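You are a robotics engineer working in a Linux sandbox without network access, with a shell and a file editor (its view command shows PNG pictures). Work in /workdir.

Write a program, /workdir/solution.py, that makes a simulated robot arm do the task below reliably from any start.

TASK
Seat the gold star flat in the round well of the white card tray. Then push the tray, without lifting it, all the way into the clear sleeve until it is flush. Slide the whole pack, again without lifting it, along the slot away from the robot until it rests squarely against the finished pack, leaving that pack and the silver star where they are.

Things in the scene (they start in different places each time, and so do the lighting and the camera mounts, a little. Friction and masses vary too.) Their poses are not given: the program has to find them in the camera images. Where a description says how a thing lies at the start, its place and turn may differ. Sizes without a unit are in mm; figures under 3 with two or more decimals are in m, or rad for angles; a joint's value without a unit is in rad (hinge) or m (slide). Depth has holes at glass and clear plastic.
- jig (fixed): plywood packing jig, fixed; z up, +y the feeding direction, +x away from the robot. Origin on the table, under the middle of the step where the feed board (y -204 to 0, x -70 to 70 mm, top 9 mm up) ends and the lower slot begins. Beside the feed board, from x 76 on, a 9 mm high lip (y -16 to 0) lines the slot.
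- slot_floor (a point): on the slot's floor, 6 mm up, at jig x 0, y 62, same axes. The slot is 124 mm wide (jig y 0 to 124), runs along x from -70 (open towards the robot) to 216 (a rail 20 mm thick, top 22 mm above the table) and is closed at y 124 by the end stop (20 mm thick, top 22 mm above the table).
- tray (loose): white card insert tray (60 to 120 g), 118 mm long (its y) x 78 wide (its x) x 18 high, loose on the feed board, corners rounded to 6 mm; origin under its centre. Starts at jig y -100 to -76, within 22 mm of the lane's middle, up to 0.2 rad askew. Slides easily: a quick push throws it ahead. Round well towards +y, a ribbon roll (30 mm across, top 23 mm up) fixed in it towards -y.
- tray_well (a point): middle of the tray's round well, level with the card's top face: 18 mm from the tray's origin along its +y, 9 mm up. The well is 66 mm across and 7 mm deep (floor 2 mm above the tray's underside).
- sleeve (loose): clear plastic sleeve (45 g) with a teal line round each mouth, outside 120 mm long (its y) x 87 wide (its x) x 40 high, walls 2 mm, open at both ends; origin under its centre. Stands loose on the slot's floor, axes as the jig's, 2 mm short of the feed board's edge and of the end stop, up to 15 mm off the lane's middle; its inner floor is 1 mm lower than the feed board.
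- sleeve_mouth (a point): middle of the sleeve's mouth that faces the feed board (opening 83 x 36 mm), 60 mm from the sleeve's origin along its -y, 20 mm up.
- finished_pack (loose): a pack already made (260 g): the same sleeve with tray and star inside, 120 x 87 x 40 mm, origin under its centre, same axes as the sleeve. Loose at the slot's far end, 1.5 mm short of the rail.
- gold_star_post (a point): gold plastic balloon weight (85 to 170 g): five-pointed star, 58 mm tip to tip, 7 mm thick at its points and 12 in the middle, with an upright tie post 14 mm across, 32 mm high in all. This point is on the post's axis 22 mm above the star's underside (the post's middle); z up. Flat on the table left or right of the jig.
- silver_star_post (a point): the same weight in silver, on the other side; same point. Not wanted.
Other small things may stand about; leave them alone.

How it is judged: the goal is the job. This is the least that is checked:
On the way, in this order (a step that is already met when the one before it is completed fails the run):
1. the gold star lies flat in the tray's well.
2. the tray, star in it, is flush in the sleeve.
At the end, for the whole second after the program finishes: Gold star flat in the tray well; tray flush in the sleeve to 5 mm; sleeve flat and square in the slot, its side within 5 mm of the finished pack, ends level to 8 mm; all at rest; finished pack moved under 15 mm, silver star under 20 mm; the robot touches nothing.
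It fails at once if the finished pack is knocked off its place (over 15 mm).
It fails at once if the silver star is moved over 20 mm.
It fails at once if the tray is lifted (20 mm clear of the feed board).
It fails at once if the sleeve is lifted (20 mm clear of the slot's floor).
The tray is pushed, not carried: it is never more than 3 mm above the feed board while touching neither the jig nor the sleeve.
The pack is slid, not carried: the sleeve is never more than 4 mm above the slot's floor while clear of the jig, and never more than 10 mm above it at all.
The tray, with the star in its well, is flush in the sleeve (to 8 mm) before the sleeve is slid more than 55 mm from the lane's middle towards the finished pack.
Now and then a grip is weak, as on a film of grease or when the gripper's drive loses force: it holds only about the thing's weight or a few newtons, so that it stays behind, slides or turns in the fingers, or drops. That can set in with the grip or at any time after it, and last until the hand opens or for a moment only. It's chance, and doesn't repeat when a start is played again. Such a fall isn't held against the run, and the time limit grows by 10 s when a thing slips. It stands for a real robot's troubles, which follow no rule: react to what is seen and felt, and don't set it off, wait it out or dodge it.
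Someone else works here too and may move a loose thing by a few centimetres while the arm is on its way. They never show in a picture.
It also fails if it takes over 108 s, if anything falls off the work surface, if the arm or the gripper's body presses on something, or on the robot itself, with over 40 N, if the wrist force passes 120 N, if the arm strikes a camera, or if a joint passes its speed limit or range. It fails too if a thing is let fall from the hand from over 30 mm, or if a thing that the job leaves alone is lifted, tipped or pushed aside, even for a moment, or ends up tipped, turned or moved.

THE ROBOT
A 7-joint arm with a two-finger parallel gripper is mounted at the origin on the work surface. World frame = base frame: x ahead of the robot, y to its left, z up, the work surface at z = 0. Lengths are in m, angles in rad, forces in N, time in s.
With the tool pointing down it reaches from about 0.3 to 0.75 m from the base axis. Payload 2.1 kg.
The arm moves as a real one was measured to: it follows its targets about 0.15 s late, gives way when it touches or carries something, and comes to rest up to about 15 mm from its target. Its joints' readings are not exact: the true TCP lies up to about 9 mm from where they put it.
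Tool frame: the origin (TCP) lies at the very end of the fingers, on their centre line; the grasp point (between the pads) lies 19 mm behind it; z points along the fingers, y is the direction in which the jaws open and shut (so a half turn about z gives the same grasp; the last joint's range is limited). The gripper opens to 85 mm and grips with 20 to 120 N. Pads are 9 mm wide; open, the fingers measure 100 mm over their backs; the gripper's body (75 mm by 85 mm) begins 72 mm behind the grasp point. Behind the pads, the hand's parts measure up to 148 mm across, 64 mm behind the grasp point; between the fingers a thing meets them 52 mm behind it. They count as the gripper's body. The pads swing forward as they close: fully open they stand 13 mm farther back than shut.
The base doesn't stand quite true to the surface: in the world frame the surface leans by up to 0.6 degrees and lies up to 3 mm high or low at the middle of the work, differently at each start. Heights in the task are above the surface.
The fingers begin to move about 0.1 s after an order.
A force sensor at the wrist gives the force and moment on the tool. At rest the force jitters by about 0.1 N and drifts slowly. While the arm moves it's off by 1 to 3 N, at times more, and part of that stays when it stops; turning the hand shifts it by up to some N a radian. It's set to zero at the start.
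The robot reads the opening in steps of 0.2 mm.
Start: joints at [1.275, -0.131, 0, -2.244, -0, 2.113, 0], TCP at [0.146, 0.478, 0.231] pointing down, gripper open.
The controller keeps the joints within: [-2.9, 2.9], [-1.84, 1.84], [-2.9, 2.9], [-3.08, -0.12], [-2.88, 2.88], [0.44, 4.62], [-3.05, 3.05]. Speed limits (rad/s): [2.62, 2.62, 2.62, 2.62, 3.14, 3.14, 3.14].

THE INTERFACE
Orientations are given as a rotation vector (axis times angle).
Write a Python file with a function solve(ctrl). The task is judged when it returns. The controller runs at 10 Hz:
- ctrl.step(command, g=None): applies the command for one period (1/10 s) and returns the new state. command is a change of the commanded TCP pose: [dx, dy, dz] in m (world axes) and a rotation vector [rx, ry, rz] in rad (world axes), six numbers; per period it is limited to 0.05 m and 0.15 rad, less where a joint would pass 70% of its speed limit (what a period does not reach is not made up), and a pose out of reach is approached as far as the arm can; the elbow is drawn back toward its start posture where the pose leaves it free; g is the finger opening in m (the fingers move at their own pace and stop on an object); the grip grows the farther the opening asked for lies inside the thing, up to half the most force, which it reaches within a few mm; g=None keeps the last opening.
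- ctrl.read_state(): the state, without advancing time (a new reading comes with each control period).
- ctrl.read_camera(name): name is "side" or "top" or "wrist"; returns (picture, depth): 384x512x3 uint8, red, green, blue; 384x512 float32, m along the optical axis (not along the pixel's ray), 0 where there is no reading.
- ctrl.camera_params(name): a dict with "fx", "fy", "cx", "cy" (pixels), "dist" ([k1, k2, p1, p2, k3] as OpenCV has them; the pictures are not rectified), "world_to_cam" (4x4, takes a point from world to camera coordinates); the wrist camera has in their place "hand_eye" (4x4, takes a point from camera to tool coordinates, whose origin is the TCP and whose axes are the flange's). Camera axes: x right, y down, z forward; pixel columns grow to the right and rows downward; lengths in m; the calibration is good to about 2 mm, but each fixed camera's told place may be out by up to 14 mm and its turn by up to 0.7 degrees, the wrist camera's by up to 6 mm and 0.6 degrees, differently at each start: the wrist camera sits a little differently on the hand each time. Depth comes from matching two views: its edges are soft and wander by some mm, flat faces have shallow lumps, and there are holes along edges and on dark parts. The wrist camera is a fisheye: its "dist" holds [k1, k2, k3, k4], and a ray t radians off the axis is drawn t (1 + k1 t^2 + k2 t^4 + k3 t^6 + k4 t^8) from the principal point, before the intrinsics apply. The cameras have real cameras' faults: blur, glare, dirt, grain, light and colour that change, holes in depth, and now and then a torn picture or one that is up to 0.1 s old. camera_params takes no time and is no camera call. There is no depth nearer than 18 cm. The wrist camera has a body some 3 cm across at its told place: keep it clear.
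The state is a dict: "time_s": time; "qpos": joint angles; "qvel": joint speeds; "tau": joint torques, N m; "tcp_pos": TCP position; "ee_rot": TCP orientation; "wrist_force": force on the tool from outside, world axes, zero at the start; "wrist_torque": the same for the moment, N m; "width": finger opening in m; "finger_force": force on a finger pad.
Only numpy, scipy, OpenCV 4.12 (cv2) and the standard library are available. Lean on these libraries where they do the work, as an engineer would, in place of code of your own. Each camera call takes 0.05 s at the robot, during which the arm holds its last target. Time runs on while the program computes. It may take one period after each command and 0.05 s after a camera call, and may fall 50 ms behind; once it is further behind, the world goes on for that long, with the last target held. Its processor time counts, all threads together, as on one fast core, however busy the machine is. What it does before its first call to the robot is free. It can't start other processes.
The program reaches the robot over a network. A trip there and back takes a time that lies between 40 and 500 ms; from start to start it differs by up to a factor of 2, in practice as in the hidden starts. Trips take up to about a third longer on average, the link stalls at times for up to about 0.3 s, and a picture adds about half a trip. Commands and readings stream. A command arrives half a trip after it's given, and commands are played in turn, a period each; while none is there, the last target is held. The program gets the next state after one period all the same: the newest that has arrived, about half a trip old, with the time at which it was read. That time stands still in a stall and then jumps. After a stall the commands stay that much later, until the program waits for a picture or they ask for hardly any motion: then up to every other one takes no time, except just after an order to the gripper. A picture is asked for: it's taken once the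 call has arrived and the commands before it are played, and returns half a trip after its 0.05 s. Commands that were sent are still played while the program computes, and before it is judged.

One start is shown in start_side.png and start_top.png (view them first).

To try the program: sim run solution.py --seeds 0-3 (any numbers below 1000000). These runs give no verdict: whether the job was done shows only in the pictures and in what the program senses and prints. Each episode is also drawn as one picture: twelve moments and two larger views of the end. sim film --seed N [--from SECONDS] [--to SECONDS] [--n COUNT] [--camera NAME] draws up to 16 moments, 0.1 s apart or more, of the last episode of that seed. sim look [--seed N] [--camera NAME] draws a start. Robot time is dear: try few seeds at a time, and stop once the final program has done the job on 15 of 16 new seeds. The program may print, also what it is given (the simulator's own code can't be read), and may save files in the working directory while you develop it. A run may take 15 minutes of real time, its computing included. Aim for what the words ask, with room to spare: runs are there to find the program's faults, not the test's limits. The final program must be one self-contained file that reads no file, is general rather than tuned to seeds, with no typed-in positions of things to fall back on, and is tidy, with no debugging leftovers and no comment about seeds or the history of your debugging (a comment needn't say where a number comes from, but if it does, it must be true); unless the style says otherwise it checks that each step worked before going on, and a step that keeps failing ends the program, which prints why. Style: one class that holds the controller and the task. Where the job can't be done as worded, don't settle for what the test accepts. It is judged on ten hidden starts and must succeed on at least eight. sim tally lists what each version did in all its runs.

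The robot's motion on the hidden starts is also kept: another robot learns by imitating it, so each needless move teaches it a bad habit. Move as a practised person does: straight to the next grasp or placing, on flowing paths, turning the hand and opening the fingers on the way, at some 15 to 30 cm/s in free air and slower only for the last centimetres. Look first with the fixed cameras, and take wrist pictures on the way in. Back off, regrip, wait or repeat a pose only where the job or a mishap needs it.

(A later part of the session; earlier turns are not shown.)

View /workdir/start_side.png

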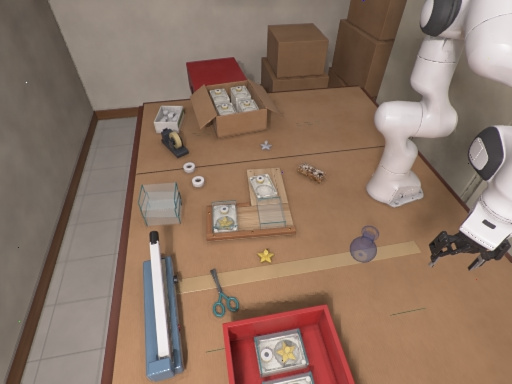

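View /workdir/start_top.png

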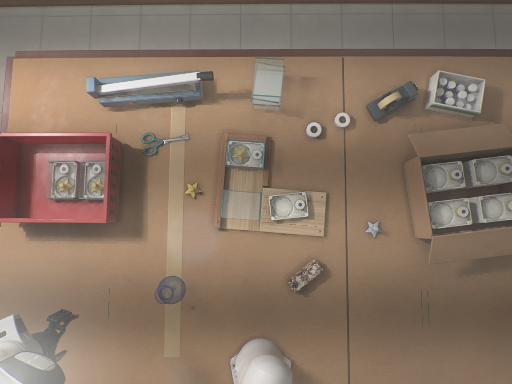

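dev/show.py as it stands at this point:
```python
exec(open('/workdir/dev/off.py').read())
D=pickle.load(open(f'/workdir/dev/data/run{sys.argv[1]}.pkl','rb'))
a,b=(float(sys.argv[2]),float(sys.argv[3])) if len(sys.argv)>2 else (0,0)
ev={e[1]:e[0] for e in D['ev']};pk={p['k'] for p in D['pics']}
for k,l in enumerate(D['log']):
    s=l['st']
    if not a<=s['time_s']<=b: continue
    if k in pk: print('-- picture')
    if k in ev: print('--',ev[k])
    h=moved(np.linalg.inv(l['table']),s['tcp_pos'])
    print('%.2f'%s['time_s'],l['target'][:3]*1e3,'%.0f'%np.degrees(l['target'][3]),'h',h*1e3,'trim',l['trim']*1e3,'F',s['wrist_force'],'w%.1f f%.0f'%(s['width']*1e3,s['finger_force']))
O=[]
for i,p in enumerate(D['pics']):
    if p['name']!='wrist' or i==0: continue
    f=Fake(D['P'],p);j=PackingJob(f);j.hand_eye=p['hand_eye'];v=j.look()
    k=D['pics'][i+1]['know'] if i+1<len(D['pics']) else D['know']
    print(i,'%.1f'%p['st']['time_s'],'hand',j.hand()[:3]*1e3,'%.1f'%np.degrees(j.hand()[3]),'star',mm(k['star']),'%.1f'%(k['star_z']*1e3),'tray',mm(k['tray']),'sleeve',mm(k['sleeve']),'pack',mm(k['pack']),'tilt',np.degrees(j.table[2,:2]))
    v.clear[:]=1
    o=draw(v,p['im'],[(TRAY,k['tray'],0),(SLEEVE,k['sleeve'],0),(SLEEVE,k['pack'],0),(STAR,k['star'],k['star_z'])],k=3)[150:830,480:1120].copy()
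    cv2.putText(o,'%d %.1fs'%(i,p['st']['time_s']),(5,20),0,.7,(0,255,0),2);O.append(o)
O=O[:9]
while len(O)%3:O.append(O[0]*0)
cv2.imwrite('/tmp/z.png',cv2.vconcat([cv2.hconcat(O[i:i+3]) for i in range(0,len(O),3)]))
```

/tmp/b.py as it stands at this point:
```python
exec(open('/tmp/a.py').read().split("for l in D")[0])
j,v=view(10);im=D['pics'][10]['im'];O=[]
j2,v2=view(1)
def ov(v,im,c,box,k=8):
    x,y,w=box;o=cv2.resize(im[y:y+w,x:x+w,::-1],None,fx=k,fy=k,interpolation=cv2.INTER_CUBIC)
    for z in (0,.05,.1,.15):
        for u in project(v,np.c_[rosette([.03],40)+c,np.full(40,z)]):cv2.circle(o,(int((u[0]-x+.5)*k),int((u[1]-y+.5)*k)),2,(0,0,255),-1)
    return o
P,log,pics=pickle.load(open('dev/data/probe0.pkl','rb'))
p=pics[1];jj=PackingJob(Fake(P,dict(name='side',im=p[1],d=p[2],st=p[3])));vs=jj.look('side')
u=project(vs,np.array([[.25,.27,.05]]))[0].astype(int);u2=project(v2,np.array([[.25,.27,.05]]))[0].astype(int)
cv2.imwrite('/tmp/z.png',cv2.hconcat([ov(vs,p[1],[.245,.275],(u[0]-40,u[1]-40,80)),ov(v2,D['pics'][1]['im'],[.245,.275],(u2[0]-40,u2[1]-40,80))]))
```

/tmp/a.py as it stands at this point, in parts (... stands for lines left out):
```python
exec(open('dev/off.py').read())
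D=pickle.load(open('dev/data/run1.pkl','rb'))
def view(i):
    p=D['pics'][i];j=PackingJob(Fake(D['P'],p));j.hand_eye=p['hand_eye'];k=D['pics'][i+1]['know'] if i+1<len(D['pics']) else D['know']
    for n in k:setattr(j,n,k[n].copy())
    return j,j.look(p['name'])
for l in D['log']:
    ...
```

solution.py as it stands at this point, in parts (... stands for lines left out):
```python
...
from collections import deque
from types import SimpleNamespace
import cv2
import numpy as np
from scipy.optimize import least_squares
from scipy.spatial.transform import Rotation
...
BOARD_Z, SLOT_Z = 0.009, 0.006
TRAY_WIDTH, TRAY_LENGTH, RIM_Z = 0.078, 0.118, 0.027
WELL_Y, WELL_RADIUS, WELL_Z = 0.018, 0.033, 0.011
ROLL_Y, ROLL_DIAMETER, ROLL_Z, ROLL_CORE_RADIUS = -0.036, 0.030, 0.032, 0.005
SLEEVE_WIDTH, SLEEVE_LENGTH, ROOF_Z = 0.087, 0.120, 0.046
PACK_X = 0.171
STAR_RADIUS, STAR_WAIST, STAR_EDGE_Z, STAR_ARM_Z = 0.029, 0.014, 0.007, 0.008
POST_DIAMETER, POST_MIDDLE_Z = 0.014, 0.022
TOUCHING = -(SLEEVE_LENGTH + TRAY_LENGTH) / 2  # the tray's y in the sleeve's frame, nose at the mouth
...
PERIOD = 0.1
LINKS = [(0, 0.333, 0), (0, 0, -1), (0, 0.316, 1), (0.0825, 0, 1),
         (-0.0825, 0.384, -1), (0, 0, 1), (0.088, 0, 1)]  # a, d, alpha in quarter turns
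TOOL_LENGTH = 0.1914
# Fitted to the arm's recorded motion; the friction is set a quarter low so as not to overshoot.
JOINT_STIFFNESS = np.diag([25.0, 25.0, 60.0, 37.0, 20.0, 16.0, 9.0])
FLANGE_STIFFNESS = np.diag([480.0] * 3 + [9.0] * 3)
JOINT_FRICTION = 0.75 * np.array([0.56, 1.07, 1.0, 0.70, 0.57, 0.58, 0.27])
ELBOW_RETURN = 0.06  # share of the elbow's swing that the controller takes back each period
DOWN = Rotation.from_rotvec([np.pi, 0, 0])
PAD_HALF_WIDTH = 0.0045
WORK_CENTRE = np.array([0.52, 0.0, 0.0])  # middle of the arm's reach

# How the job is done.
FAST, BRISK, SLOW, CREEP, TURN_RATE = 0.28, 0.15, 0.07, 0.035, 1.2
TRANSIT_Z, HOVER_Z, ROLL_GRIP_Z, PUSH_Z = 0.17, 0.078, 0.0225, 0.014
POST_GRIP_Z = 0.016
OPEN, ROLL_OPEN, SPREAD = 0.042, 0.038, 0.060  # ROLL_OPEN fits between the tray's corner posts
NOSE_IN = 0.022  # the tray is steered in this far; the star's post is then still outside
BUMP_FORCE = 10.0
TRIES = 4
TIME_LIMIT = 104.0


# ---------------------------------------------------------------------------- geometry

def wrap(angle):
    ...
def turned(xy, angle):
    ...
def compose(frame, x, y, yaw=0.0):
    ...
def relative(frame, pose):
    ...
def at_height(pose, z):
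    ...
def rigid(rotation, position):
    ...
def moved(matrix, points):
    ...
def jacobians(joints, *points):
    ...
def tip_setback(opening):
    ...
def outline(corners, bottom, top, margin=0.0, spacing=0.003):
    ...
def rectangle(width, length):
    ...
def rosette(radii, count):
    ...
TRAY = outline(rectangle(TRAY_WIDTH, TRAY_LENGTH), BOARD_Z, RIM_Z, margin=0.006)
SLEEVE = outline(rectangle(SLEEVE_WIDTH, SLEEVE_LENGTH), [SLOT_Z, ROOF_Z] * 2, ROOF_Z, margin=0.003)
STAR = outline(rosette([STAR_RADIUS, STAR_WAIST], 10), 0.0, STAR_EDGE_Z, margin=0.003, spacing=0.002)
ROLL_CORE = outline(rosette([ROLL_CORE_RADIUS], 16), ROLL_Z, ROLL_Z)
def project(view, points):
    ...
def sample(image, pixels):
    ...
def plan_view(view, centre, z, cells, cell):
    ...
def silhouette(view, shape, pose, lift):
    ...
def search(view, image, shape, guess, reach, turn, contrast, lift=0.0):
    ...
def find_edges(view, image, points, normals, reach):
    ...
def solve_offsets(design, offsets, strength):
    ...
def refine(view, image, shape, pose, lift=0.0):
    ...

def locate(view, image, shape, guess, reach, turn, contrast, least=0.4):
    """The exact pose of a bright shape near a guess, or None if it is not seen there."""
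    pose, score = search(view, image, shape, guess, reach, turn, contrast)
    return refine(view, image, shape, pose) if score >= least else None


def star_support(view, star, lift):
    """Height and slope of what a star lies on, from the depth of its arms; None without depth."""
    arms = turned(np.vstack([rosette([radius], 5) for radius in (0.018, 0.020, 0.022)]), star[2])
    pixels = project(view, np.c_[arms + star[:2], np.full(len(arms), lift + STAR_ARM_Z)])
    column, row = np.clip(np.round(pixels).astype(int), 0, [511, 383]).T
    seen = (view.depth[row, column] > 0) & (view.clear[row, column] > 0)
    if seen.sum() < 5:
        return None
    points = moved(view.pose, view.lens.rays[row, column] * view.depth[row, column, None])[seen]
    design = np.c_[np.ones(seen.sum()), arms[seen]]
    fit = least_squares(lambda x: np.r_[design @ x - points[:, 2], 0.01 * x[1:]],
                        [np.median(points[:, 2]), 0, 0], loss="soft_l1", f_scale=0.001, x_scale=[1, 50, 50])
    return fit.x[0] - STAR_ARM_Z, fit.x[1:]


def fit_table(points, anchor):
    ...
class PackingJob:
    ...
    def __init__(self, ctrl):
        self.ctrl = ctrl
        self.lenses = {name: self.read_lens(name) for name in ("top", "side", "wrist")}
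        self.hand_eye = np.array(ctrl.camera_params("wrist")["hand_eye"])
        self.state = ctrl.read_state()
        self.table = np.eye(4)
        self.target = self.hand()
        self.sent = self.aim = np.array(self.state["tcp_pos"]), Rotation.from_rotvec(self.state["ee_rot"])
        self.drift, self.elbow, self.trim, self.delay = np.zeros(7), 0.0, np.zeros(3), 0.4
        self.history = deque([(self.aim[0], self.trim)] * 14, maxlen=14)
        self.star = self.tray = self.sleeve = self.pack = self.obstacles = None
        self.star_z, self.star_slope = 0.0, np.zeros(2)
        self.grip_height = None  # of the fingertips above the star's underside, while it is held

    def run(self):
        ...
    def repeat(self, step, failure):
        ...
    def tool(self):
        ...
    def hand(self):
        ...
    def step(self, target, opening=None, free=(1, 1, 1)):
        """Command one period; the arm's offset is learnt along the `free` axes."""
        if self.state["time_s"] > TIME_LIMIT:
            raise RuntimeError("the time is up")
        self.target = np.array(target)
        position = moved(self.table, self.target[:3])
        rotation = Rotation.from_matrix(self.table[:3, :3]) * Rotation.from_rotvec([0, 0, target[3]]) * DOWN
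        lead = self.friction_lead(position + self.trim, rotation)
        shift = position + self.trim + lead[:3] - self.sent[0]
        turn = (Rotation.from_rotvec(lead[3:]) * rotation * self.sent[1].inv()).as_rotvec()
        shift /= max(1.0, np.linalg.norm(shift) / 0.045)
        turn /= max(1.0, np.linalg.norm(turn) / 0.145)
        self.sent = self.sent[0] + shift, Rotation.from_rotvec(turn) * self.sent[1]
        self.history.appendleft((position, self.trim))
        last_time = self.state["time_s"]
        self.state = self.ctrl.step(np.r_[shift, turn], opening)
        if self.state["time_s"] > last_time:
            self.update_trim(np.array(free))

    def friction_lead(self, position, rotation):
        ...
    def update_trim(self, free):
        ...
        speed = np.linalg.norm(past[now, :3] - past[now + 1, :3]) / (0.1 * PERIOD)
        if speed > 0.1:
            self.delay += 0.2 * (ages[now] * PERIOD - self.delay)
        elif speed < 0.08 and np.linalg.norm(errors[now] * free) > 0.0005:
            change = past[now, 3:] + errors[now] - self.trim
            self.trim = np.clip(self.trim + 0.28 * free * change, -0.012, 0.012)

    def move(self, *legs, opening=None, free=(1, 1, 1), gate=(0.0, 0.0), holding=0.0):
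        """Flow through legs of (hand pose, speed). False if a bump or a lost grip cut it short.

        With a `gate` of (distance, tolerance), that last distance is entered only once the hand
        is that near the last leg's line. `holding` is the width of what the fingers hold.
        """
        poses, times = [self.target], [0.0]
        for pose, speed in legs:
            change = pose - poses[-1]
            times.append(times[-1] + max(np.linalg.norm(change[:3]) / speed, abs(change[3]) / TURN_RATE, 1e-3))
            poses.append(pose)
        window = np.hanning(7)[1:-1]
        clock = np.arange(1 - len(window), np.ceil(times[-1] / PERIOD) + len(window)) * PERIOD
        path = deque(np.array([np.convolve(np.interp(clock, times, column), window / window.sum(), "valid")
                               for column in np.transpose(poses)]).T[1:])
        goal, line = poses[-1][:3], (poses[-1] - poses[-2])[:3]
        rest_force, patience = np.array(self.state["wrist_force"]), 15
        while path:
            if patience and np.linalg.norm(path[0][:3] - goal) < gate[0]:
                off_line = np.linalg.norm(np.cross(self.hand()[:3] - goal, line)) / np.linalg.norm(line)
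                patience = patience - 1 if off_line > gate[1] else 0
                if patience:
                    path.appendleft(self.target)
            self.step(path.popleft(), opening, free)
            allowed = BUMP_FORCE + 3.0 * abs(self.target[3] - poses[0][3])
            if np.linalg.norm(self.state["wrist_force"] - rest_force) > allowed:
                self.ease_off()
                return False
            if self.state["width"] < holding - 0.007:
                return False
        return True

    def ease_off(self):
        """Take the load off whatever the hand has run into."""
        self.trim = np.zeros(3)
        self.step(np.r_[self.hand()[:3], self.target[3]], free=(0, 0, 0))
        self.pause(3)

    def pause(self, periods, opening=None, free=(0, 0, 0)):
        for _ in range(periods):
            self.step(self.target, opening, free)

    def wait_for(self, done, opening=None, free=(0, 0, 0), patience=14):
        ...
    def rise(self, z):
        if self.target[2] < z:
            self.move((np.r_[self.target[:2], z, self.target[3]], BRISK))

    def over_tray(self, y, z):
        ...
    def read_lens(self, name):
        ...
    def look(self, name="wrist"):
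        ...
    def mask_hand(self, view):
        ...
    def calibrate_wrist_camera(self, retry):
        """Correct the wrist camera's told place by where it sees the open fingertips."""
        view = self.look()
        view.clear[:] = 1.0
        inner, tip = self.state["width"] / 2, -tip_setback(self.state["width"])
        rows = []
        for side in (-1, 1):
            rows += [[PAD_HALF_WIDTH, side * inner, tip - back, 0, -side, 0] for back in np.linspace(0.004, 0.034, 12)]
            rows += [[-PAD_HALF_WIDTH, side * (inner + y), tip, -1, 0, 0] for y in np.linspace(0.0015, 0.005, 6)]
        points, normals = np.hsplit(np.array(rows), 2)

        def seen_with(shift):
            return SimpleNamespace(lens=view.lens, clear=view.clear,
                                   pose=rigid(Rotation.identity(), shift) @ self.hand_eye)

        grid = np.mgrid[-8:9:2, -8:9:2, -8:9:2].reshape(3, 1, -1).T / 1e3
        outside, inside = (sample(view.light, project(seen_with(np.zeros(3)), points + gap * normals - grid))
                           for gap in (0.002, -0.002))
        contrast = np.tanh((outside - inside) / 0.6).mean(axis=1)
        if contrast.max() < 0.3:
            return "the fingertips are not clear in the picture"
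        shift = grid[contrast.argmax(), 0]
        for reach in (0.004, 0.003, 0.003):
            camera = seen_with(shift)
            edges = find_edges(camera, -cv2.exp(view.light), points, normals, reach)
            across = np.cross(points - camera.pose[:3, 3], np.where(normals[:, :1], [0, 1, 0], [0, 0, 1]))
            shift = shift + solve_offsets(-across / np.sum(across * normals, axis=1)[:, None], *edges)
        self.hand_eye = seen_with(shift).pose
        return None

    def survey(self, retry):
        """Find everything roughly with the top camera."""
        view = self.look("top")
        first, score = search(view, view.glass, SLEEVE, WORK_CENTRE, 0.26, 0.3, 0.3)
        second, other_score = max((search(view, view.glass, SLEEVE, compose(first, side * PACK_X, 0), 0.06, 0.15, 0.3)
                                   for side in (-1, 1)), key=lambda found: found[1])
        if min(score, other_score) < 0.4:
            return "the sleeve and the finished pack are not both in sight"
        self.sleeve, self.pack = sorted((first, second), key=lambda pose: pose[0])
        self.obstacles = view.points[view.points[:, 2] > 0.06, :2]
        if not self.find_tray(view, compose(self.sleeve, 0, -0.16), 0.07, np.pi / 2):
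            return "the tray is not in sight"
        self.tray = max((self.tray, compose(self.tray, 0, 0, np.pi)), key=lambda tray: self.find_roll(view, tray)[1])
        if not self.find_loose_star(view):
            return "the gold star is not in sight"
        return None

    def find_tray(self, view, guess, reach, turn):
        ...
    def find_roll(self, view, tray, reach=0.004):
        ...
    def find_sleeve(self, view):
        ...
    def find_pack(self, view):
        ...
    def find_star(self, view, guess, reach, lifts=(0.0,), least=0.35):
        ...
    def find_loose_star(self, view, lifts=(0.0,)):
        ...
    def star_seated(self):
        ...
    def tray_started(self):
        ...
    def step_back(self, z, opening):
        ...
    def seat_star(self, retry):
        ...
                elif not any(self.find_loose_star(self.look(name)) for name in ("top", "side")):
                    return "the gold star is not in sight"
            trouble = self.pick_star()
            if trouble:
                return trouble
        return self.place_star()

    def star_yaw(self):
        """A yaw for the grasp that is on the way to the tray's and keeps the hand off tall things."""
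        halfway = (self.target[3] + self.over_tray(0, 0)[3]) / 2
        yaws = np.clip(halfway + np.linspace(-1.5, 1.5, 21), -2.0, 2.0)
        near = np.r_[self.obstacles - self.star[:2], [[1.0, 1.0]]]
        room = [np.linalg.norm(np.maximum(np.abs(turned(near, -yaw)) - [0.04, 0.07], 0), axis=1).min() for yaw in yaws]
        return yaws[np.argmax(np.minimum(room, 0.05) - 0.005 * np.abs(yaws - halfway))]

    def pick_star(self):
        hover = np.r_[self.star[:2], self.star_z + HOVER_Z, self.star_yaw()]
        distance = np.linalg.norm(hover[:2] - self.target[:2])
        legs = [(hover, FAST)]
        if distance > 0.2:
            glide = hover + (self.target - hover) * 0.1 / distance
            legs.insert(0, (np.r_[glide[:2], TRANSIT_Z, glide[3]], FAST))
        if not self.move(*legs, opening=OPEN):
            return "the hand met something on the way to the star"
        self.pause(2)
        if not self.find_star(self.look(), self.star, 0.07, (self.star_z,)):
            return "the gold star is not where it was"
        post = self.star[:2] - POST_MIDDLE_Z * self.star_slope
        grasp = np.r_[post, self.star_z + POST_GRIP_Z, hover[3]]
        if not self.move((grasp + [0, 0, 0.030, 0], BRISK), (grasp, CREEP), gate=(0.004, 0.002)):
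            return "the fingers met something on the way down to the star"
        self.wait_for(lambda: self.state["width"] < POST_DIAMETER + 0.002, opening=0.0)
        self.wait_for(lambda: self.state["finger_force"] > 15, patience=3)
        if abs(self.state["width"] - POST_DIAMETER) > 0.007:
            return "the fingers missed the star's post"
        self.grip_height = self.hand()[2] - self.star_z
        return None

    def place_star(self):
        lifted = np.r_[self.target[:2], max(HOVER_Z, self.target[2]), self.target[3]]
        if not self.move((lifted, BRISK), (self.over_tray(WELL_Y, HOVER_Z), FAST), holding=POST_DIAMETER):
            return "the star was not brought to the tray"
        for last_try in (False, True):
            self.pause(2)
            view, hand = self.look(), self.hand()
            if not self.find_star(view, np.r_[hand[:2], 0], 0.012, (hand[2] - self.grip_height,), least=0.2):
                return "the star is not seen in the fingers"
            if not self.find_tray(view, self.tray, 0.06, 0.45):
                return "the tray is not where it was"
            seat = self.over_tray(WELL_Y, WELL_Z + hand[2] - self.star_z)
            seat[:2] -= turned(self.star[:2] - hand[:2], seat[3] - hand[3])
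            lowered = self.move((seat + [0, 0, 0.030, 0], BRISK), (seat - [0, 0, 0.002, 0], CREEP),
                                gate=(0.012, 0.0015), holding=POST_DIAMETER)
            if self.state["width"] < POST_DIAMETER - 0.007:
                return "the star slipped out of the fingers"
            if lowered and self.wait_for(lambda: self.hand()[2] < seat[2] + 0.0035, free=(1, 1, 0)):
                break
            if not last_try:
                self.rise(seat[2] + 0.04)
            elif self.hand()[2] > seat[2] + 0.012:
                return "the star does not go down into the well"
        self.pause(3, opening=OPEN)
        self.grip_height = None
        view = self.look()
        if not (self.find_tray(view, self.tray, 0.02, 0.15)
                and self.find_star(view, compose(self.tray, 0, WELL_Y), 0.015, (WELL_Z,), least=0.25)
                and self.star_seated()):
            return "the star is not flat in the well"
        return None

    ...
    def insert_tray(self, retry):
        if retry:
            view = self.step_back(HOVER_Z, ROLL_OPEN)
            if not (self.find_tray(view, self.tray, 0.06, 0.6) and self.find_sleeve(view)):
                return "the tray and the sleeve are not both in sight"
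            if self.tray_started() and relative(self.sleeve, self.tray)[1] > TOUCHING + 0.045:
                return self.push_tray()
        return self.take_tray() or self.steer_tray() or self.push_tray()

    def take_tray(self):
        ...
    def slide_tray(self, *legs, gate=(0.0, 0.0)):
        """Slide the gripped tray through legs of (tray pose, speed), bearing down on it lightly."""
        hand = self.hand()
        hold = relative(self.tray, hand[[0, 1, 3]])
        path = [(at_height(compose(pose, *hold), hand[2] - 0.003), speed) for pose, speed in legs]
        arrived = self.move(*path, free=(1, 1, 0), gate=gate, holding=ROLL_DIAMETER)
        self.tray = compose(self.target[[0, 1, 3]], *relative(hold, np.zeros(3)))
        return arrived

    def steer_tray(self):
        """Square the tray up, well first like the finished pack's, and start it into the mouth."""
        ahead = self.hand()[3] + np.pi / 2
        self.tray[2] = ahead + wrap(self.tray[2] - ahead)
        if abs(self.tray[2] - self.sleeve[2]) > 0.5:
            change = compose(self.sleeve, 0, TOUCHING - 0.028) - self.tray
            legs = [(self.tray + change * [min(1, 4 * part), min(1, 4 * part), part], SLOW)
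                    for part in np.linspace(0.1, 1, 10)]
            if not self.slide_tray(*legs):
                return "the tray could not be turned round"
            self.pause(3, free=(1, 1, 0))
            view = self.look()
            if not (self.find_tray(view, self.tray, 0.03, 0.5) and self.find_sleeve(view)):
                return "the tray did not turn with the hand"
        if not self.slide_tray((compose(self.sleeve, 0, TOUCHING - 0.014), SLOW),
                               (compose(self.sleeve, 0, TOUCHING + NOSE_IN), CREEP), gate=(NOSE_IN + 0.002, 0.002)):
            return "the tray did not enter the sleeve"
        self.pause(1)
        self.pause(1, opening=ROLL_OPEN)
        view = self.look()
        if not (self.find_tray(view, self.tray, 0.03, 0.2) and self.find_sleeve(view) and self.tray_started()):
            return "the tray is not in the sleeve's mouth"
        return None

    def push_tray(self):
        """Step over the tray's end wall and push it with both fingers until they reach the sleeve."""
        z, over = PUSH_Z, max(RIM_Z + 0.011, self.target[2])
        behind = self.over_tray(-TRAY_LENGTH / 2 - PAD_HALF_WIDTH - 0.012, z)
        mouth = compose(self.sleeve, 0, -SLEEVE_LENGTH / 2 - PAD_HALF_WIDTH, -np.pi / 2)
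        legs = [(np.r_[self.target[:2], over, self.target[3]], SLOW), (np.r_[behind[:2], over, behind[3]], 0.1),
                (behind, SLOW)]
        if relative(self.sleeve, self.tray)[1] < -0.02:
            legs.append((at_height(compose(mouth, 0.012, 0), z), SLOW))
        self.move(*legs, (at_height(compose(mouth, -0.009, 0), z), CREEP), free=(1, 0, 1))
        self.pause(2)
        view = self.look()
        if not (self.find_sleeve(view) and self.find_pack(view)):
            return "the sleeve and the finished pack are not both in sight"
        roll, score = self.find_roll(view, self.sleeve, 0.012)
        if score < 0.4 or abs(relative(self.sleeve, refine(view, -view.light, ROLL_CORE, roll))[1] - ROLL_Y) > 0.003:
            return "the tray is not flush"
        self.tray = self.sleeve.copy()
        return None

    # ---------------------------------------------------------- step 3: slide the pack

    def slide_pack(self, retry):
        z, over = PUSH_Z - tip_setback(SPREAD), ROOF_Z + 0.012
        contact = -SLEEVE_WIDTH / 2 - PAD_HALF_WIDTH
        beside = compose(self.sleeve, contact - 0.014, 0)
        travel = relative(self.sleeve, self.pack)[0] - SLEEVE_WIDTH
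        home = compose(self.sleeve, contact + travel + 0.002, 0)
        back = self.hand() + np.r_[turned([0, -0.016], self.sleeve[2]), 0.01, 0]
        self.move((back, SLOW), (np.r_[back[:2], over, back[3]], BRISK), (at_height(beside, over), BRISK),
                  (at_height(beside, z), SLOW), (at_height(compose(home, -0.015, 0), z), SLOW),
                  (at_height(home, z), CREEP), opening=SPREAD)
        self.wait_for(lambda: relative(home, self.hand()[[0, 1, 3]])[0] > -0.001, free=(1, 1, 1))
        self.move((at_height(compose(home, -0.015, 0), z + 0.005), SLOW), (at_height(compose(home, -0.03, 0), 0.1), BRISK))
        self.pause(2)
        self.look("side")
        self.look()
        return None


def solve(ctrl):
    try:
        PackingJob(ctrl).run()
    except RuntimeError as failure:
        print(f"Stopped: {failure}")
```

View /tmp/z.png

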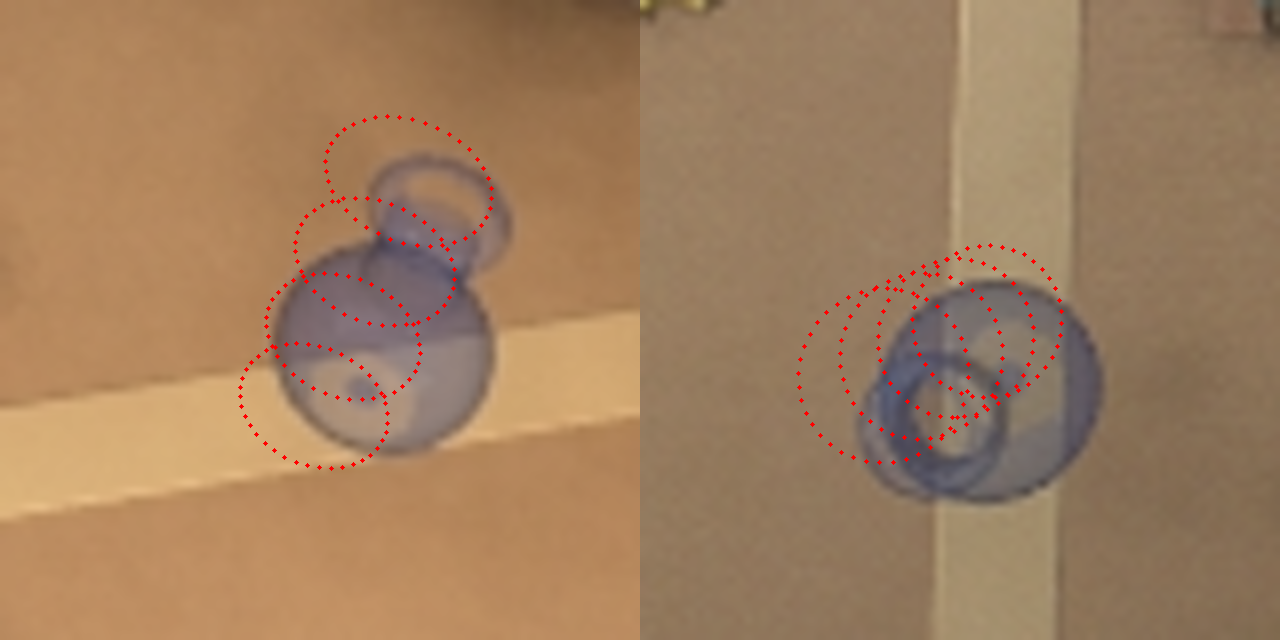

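```bash
cd /workdir; python3 - <<'E'
s=open('solution.py').read()
def rep(a,b):
    global s
    assert s.count(a)==1,(s.count(a),a)
    s=s.replace(a,b)
rep('PAD_HALF_WIDTH = 0.0045\n',"PAD_HALF_WIDTH = 0.0045\nFINGER_HALF_WIDTH = 0.008  # the fingers widen from the tips; this is at the height of the sleeve's roof\n")
rep("TRANSIT_Z, HOVER_Z, ROLL_GRIP_Z, PUSH_Z = 0.17, 0.078, 0.0225, 0.014","TRANSIT_Z, HOVER_Z, ROLL_GRIP_Z, PUSH_Z = 0.17, 0.085, 0.0225, 0.0155")
rep("BUMP_FORCE = 10.0\n","PUSH_LEAN = 0.17  # fingertips ahead, so that they meet the tray before the fingers meet the sleeve\nBUMP_FORCE, JAM_FORCE = 10.0, 22.0\n")
rep("FAST, BRISK, SLOW, CREEP, TURN_RATE = 0.28, 0.15, 0.07, 0.035, 1.2","FAST, BRISK, SLOW, CREEP, TURN_RATE = 0.28, 0.16, 0.08, 0.035, 1.2")
rep("        self.history = deque([(self.aim[0], self.trim)] * 14, maxlen=14)\n","        self.history = deque([(self.aim[0], self.trim)] * 14, maxlen=14)\n        self.lean = 0.0\n")
rep('''        rotation = Rotation.from_matrix(self.table[:3, :3]) * Rotation.from_rotvec([0, 0, target[3]]) * DOWN
''','''        rotation = Rotation.from_matrix(self.table[:3, :3]) * Rotation.from_euler("ZY", [target[3], self.lean]) * DOWN
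''')
rep("free=(1, 1, 1), gate=(0.0, 0.0), holding=0.0):","free=(1, 1, 1), gate=(0.0, 0.0), holding=0.0, lean=0.0,\n             limit=BUMP_FORCE):")
rep('''`holding` is the width of what the fingers hold.
''','''`holding` is the width of what the fingers hold.
        `lean` tips the fingers towards the camera's side; `limit` is the force that ends the move.
''')
rep("np.cross(self.hand()[:3] - goal, line))","np.cross((self.hand()[:3] - goal) * free, line))")
rep('''            self.step(path.popleft(), opening, free)
            allowed = BUMP_FORCE + 3.0 * abs(self.target[3] - poses[0][3])
''','''            self.lean += np.clip(lean - self.lean, -0.025, 0.025)
            self.step(path.popleft(), opening, free)
            allowed = limit + 3.0 * abs(self.target[3] - poses[0][3])  # turning shifts the force reading
''')
rep('''                self.ease_off()
                return False''','''                self.unload(np.zeros(3))
                self.pause(3)
                return False''')
rep('''    def ease_off(self):
        """Take the load off whatever the hand has run into."""
        self.trim = np.zeros(3)
        self.step(np.r_[self.hand()[:3], self.target[3]], free=(0, 0, 0))
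        self.pause(3)
''','''    def unload(self, trim):
        """Stop pressing on whatever the hand touches, and go back to a trim learnt in free air."""
        self.target[:3], self.trim = self.hand()[:3], trim
        self.history.extend([(np.array(self.state["tcp_pos"]), trim)] * len(self.history))
''')
rep('''            self.move((np.r_[self.target[:2], z, self.target[3]], BRISK))''','''            self.move((np.r_[self.target[:2], z, self.target[3]], BRISK))''')
# obstacles
rep('''        self.obstacles = view.points[view.points[:, 2] > 0.06, :2]
''','''        self.obstacles = np.r_[view.points[view.points[:, 2] > 0.06, :2], glass_spots(view)]
''')
rep('''def star_support(''','''def glass_spots(view):
    """Where glass stands, roughly: it leaves wide holes in the depth."""
    rays = view.lens.rays[::3, ::3][cv2.blur(view.glass, (5, 5))[::3, ::3] > 0.97] @ view.pose[:3, :3].T
    return view.pose[:2, 3] + rays[:, :2] * (ROOF_Z - view.pose[2, 3]) / rays[:, 2:]


def star_support(''')
a=s.index("    def star_yaw(self):");b=s.index("    def pick_star")
s=s[:a]+'''    def star_yaw(self, wanted, obstacles):
        """The yaw for the grasp, near a wanted one, that keeps the hand off tall things."""
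        yaws = np.clip(wanted + np.linspace(-1.5, 1.5, 21), -2.0, 2.0)
        near = obstacles - self.star[:2]
        near = near[np.linalg.norm(near, axis=1) < 0.15]
        room = [np.linalg.norm(turned(near, -yaw) / HAND_HALF_SIZE, axis=1).min(initial=1.6) for yaw in yaws]
        return yaws[np.argmax(room - 0.12 * np.abs(yaws - wanted))]

'''+s[b:]
rep("WORK_CENTRE = np","HAND_HALF_SIZE = np.array([0.040, 0.070])\nWORK_CENTRE = np")
rep('''        hover = np.r_[self.star[:2], self.star_z + HOVER_Z, self.star_yaw()]
''','''        halfway = (self.target[3] + self.over_tray(0, 0)[3]) / 2
        hover = np.r_[self.star[:2], self.star_z + HOVER_Z, self.star_yaw(halfway, self.obstacles)]
''')
rep('''        if not self.find_star(self.look(), self.star, 0.07, (self.star_z,)):
''','''        view = self.look()
        if not self.find_star(view, self.star, 0.07, (self.star_z,)):
''')
rep('''        grasp = np.r_[post, self.star_z + POST_GRIP_Z, hover[3]]
''','''        yaw = self.star_yaw(hover[3], np.r_[self.obstacles, view.points[view.points[:, 2] > 0.06, :2]])
        grasp = np.r_[post, self.star_z + POST_GRIP_Z, yaw]
''')
rep("(seat - [0, 0, 0.002, 0], CREEP)","(seat, CREEP)")
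rep("seat[2] + 0.0035","seat[2] + 0.004")
rep('''        if not self.slide_tray((compose(self.sleeve, 0, TOUCHING - 0.014), SLOW),''','''        if not self.slide_tray((compose(self.sleeve, 0, TOUCHING - 0.014), SLOW),''')
rep('''        ahead = self.hand()[3] + np.pi / 2
''','''        ahead, trim = self.hand()[3] + np.pi / 2, self.trim
''')
rep('''        self.pause(1, opening=ROLL_OPEN)
        view = self.look()
''','''        self.pause(2, opening=ROLL_OPEN)
        view = self.look()
        self.unload(trim)
''')
rep("gate=gate, holding=ROLL_DIAMETER)","gate=gate, holding=ROLL_DIAMETER, limit=1.4 * BUMP_FORCE)")
a=s.index("    def push_tray(self):");b=s.index("def solve(")
s=s[:a]+'''    def push_tray(self):
        """Step over the tray's end wall and push it with both fingertips until it is flush."""
        over, trim = max(RIM_Z + 0.011, self.target[2]), self.trim
        behind = self.over_tray(-TRAY_LENGTH / 2 - PAD_HALF_WIDTH - 0.014, PUSH_Z)
        flush = compose(self.sleeve, 0, -TRAY_LENGTH / 2 - PAD_HALF_WIDTH, -np.pi / 2)
        legs = [(np.r_[self.target[:2], over, self.target[3]], SLOW), (np.r_[behind[:2], over, behind[3]], BRISK),
                (behind, SLOW), (behind, SLOW)]
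        if relative(self.sleeve, self.tray)[1] < -0.01:
            legs.append((at_height(compose(flush, 0.008, 0), PUSH_Z), SLOW))
        legs.append((at_height(compose(flush, -0.011, 0), PUSH_Z), CREEP))
        self.move(*legs, free=(1, 0, 1), lean=PUSH_LEAN, limit=JAM_FORCE)
        self.pause(2)
        view = self.look()
        self.unload(trim)
        if not (self.find_sleeve(view) and self.find_pack(view)):
            return "the sleeve and the finished pack are not both in sight"
        roll, score = self.find_roll(view, self.sleeve, 0.012)
        if score < 0.5:
            return "the tray is not all the way in"
        self.tray = compose(refine(view, -view.light, ROLL_CORE, roll) * [1, 1, 0] + [0, 0, self.sleeve[2]], 0, -ROLL_Y)
        return None if abs(relative(self.sleeve, self.tray)[1]) < 0.003 else "the tray is not flush"

    def back_off(self, z):
        """Legs that draw the fingers level away from the sleeve's mouth and only then raise them."""
        back = self.target + np.r_[turned([0, -0.018], self.sleeve[2]), 0, 0]
        return (back, SLOW), (np.r_[back[:2], z, back[3]], BRISK)

    # ---------------------------------------------------------- step 3: slide the pack

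    def slide_pack(self, retry):
        off_centre = relative(self.sleeve, self.tray)[0]
        z, over = PUSH_Z - tip_setback(SPREAD), ROOF_Z + 0.012
        if retry:
            self.rise(over)
            self.move((at_height(compose(self.sleeve, 0, -SLEEVE_LENGTH / 2, -np.pi / 2), HOVER_Z), BRISK))
            self.pause(2)
            view = self.look()
            if not (self.find_sleeve(view) and self.find_pack(view)):
                return "the sleeve and the finished pack are not both in sight"
            self.tray = compose(self.sleeve, off_centre, 0)
        contact = compose(self.sleeve, -SLEEVE_WIDTH / 2 - FINGER_HALF_WIDTH, 0)
        beside = compose(contact, -0.015, 0)
        home = compose(contact, relative(self.sleeve, self.pack)[0] - SLEEVE_WIDTH + 0.003, 0)
        force, trim = np.array(self.state["wrist_force"]), self.trim
        legs = [] if retry else list(self.back_off(over))
        legs += [(at_height(beside, over), BRISK), (at_height(beside, z), SLOW), (at_height(beside, z), SLOW)]
        if relative(contact, home)[0] > 0.015:
            legs.append((at_height(compose(home, -0.012, 0), z), SLOW))
        if self.move(*legs, (at_height(home, z), CREEP), opening=SPREAD):
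            self.wait_for(lambda: relative(home, self.hand()[[0, 1, 3]])[0] > -0.001
                          or self.state["finger_force"] > 2, free=(1, 1, 0))
        self.unload(trim)
        hand = self.hand()[[0, 1, 3]]
        if self.target[2] < RIM_Z:
            self.sleeve = compose(self.sleeve, relative(contact, hand)[0], 0)
            self.tray = compose(self.sleeve, off_centre, 0)
        clear = compose(hand, -0.02, 0)
        self.move((at_height(clear, self.target[2]), SLOW), (at_height(compose(clear, -0.01, 0), HOVER_Z), BRISK))
        return self.check_packs(off_centre)

    def check_packs(self, off_centre):
        """Tell from the two ribbon rolls in the side picture whether the packs lie side by side."""
        view = self.look("side")
        rolls = [self.find_roll(view, pose, 0.03) for pose in (self.tray, self.pack)]
        if min(score for _, score in rolls) < 0.6:
            return "the two packs are not both in sight"
        ours, finished = (refine(view, -view.light, ROLL_CORE, roll) for roll, _ in rolls)
        along, across = turned(finished[:2] - ours[:2], -self.sleeve[2])
        gap = along + off_centre - SLEEVE_WIDTH
        print(f"gap {gap*1e3:.1f} across {across*1e3:.1f} off {off_centre*1e3:.1f}")
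        if gap > 0.0035 or abs(across) > 0.008:
            return f"the pack is {gap * 1e3:.0f} mm from the finished pack and {across * 1e3:.0f} mm out of line"
        return None


'''+s[b:]
s=s.replace(", (behind, SLOW)]","]").replace(", (at_height(beside, z), SLOW), (at_height(beside, z), SLOW)]",", (at_height(beside, z), SLOW)]")
rep('''            view = self.step_back(HOVER_Z, ROLL_OPEN)
''','''            if self.lean:
                self.move(*self.back_off(HOVER_Z))
            view = self.step_back(HOVER_Z, ROLL_OPEN)
''')
open('solution.py','w').write(s)
E
python3 dev/mk.py; sim run dev/rec.py --seeds 11; python3 dev/show.py 2 19 60 | awk 'NR%2==0 || /--/ || /hand/'
```

View /tmp/z.png

```text
seed 11: ran (18.09 s, 0.62 s of it while the program computed)
  peaks (forces smoothed over 0.04 s; joint_speed as a share of its limit): {'wrist_N': 16.34, 'joint_speed': 0.57}
  printed:
    12.6 s: the tray is not where it was
    14.0 s: the tray is not where it was
    15.4 s: the tray is not where it was
    16.6 s: the tray is not where it was
    Stopped: the gold star could not be seated in the well
    run 2 cpu [0.03, 0.21, 0.04, 0.11, 0.1, 0.09, 0.09, 0] delay 0.51 handeye [-2.4  3.3  0.7]
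seed 11 drawn, picture: /workdir/pics/film_4_11.png
1 run
2 3.3 hand [355.7 262.9  78.9] 3.5 star [378.2 266.5 -18.9] 0.0 tray [483.   -2.3 176.9] sleeve [494.9 172.6  -8.6] pack [670.  162.   -8.6] tilt [1.  0.6]
3 8.5 hand [481.3 -19.8  80.1] 86.6 star [481.3 -22.1  -7. ] 62.6 tray [502.  -24.8 173.8] sleeve [494.9 172.6  -8.6] pack [670.  162.   -8.6] tilt [ 0.5 -0.2]
4 12.6 hand [500.4 -37.9  44.7] 84.0 star [500.  -40.9 -10.2] 27.1 tray [502.  -24.8 173.8] sleeve [494.9 172.6  -8.6] pack [670.  162.   -8.6] tilt [ 0.5 -0.3]
5 14.0 hand [501.  -41.1  82.2] 83.9 star [500.8 -43.7 -10.7] 64.6 tray [502.  -24.8 173.8] sleeve [494.9 172.6  -8.6] pack [670.  162.   -8.6] tilt [ 0.5 -0.3]
6 15.4 hand [500.3 -42.8  81.8] 84.0 star [500.1 -45.4 -10.5] 64.3 tray [502.  -24.8 173.8] sleeve [494.9 172.6  -8.6] pack [670.  162.   -8.6] tilt [ 0.5 -0.3]
7 16.6 hand [500.  -42.6  84.4] 84.0 star [499.9 -45.2 -10.6] 66.9 tray [502.  -24.8 173.8] sleeve [494.9 172.6  -8.6] pack [670.  162.   -8.6] tilt [ 0.5 -0.4]
```

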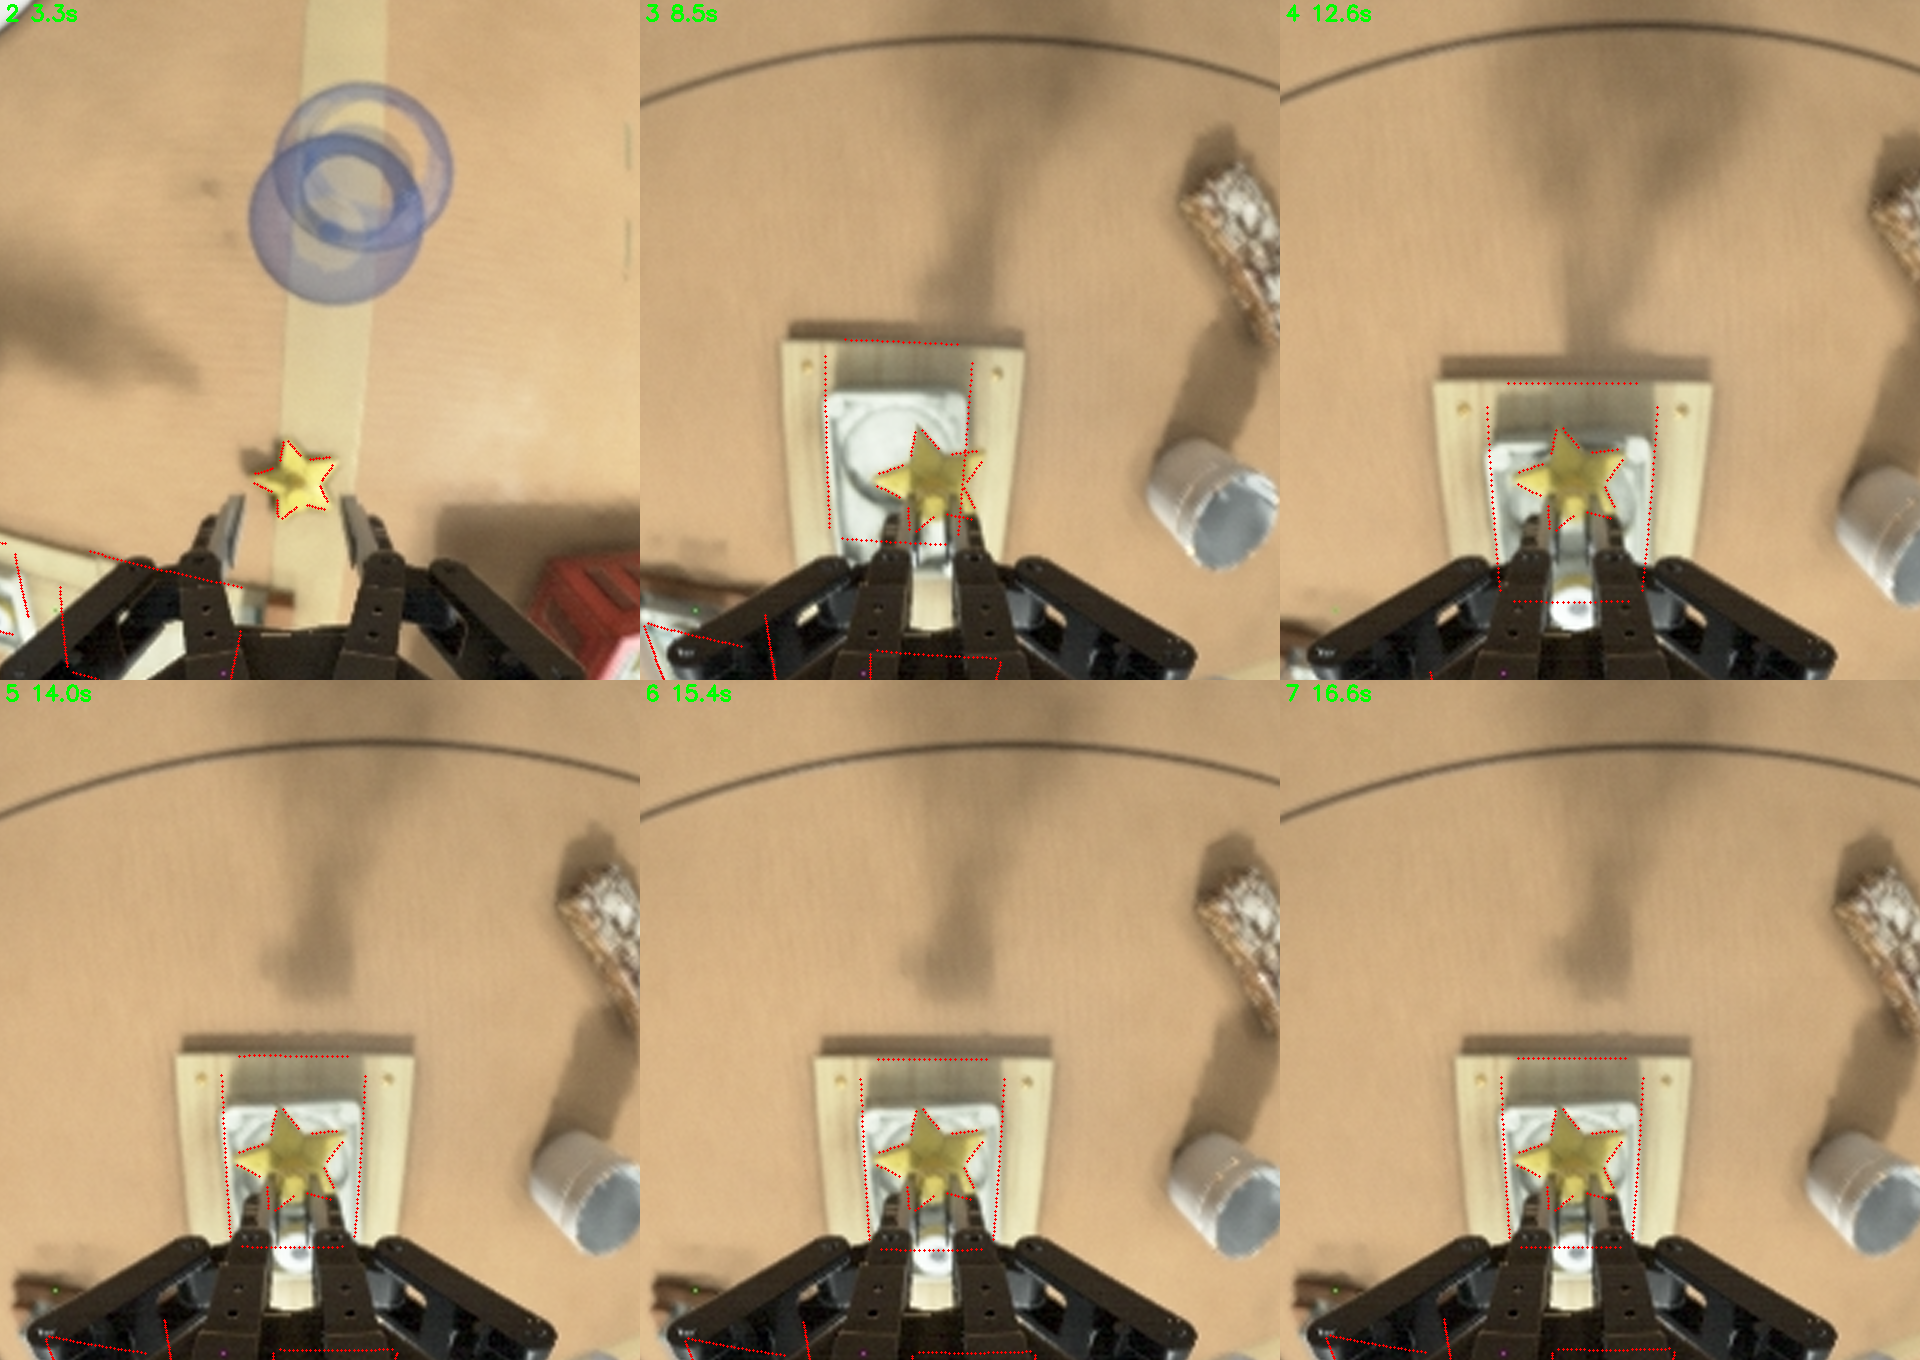

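```bash
cd /workdir; cat > /tmp/b.py <<'E'
exec(open('dev/off.py').read())
O=[]
for run,ids in((1,(3,4,5,6,7,8,9)),(2,(1,3,4,5))):
  D=pickle.load(open(f'dev/data/run{run}.pkl','rb'))
  for i in ids:
    p=D['pics'][i];j=PackingJob(Fake(D['P'],p));j.hand_eye=p['hand_eye'];v=j.look(p['name']);k=D['pics'][i+1]['know']
    r,g,b=cv2.split(cv2.log(cv2.GaussianBlur(p['im'].astype(np.float32),(0,0),.6)+8))
    s='%d %d '%(run,i)
    for nm,ch,c in(('br',b-r,.12),('br',b-r,.25),('bg',b-g,.06),('bg',b-g,.12),('bg',b-g,.25)):
        pose,sc=search(v,ch,TRAY,k['tray'],.06,.3,c);s+=' | %s %.2f %.2f %s'%(nm,c,sc,mm(refine(v,ch,TRAY,pose)))
    print(s)
    if (run,i) in((1,3),(1,7),(2,1),(2,3)):O.append(cv2.vconcat([np.clip((x[50:280,150:370]+.7)*280,0,255).astype(np.uint8) for x in(b-r,(b-g)*1.5)]))
cv2.imwrite('/tmp/z.png',cv2.resize(cv2.hconcat(O),None,fx=2,fy=2))
E
python3 /tmp/b.py
```

View /tmp/z.png

```text
1 3  | br 0.12 0.50 [442.7 -68.  -12.9] | br 0.25 0.40 [442.7 -68.  -12.9] | bg 0.06 0.52 [442.6 -68.  -13.1] | bg 0.12 0.44 [442.6 -68.  -13. ] | bg 0.25 0.30 [442.6 -68.  -13. ]
1 4  | br 0.12 0.51 [443.  -67.6 -13.7] | br 0.25 0.39 [443.  -67.7 -13.7] | bg 0.06 0.54 [443.  -67.4 -13.9] | bg 0.12 0.44 [443.  -67.4 -13.9] | bg 0.25 0.29 [443.  -67.4 -13.8]
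1 5  | br 0.12 0.47 [448.  -45.9 -13.3] | br 0.25 0.39 [448.  -45.9 -13.3] | bg 0.06 0.48 [448.  -45.7 -13.3] | bg 0.12 0.43 [448.  -45.7 -13.3] | bg 0.25 0.30 [448.  -45.7 -13.3]
1 6  | br 0.12 0.68 [424.   18.    1.4] | br 0.25 0.53 [424.   18.    1.4] | bg 0.06 0.72 [424.   18.1   1.4] | bg 0.12 0.58 [424.1  18.    1.5] | bg 0.25 0.39 [424.1  18.    1.5]
1 7  | br 0.12 0.75 [428.   75.4   2.1] | br 0.25 0.53 [428.   75.4   2. ] | bg 0.06 0.80 [428.1  75.4   2. ] | bg 0.12 0.60 [428.1  75.4   2. ] | bg 0.25 0.38 [428.1  75.4   2. ]
1 8  | br 0.12 0.71 [426.9  74.6   2. ] | br 0.25 0.49 [426.9  74.6   2. ] | bg 0.06 0.76 [426.8  74.6   1.9] | bg 0.12 0.56 [426.8  74.6   1.9] | bg 0.25 0.34 [426.9  74.6   1.9]
1 9  | br 0.12 0.50 [427.4 123.    1.9] | br 0.25 0.41 [414.5 124.2   1.3] | bg 0.06 0.55 [427.4 123.6   1.8] | bg 0.12 0.41 [415.  124.5   1.4] | bg 0.25 0.29 [415.  124.5   1.4]
2 1  | br 0.12 0.90 [483.   -2.3 176.9] | br 0.25 0.70 [483.   -2.3 176.9] | bg 0.06 0.92 [482.9  -2.3 176.8] | bg 0.12 0.77 [482.9  -2.3 176.8] | bg 0.25 0.50 [482.9  -2.3 176.8]
2 3  | br 0.12 0.41 [502.1 -24.5 175.2] | br 0.25 0.30 [502.1 -24.5 175.2] | bg 0.06 0.41 [503.3   3.4 177.3] | bg 0.12 0.33 [503.3   3.4 177.3] | bg 0.25 0.21 [503.3   3.4 177.3]
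2 4  | br 0.12 0.33 [503.6 -25.9 172. ] | br 0.25 0.23 [503.6 -25.9 172. ] | bg 0.06 0.29 [503.6 -25.9 171.9] | bg 0.12 0.22 [503.6 -25.9 171.9] | bg 0.25 0.14 [503.6 -25.9 171.9]
2 5  | br 0.12 0.39 [501.9 -26.4 175.5] | br 0.25 0.28 [503.    3.5 177.6] | bg 0.06 0.41 [503.3   3.9 177.2] | bg 0.12 0.32 [503.3   3.9 177.2] | bg 0.25 0.20 [503.3   3.9 177.2]
```

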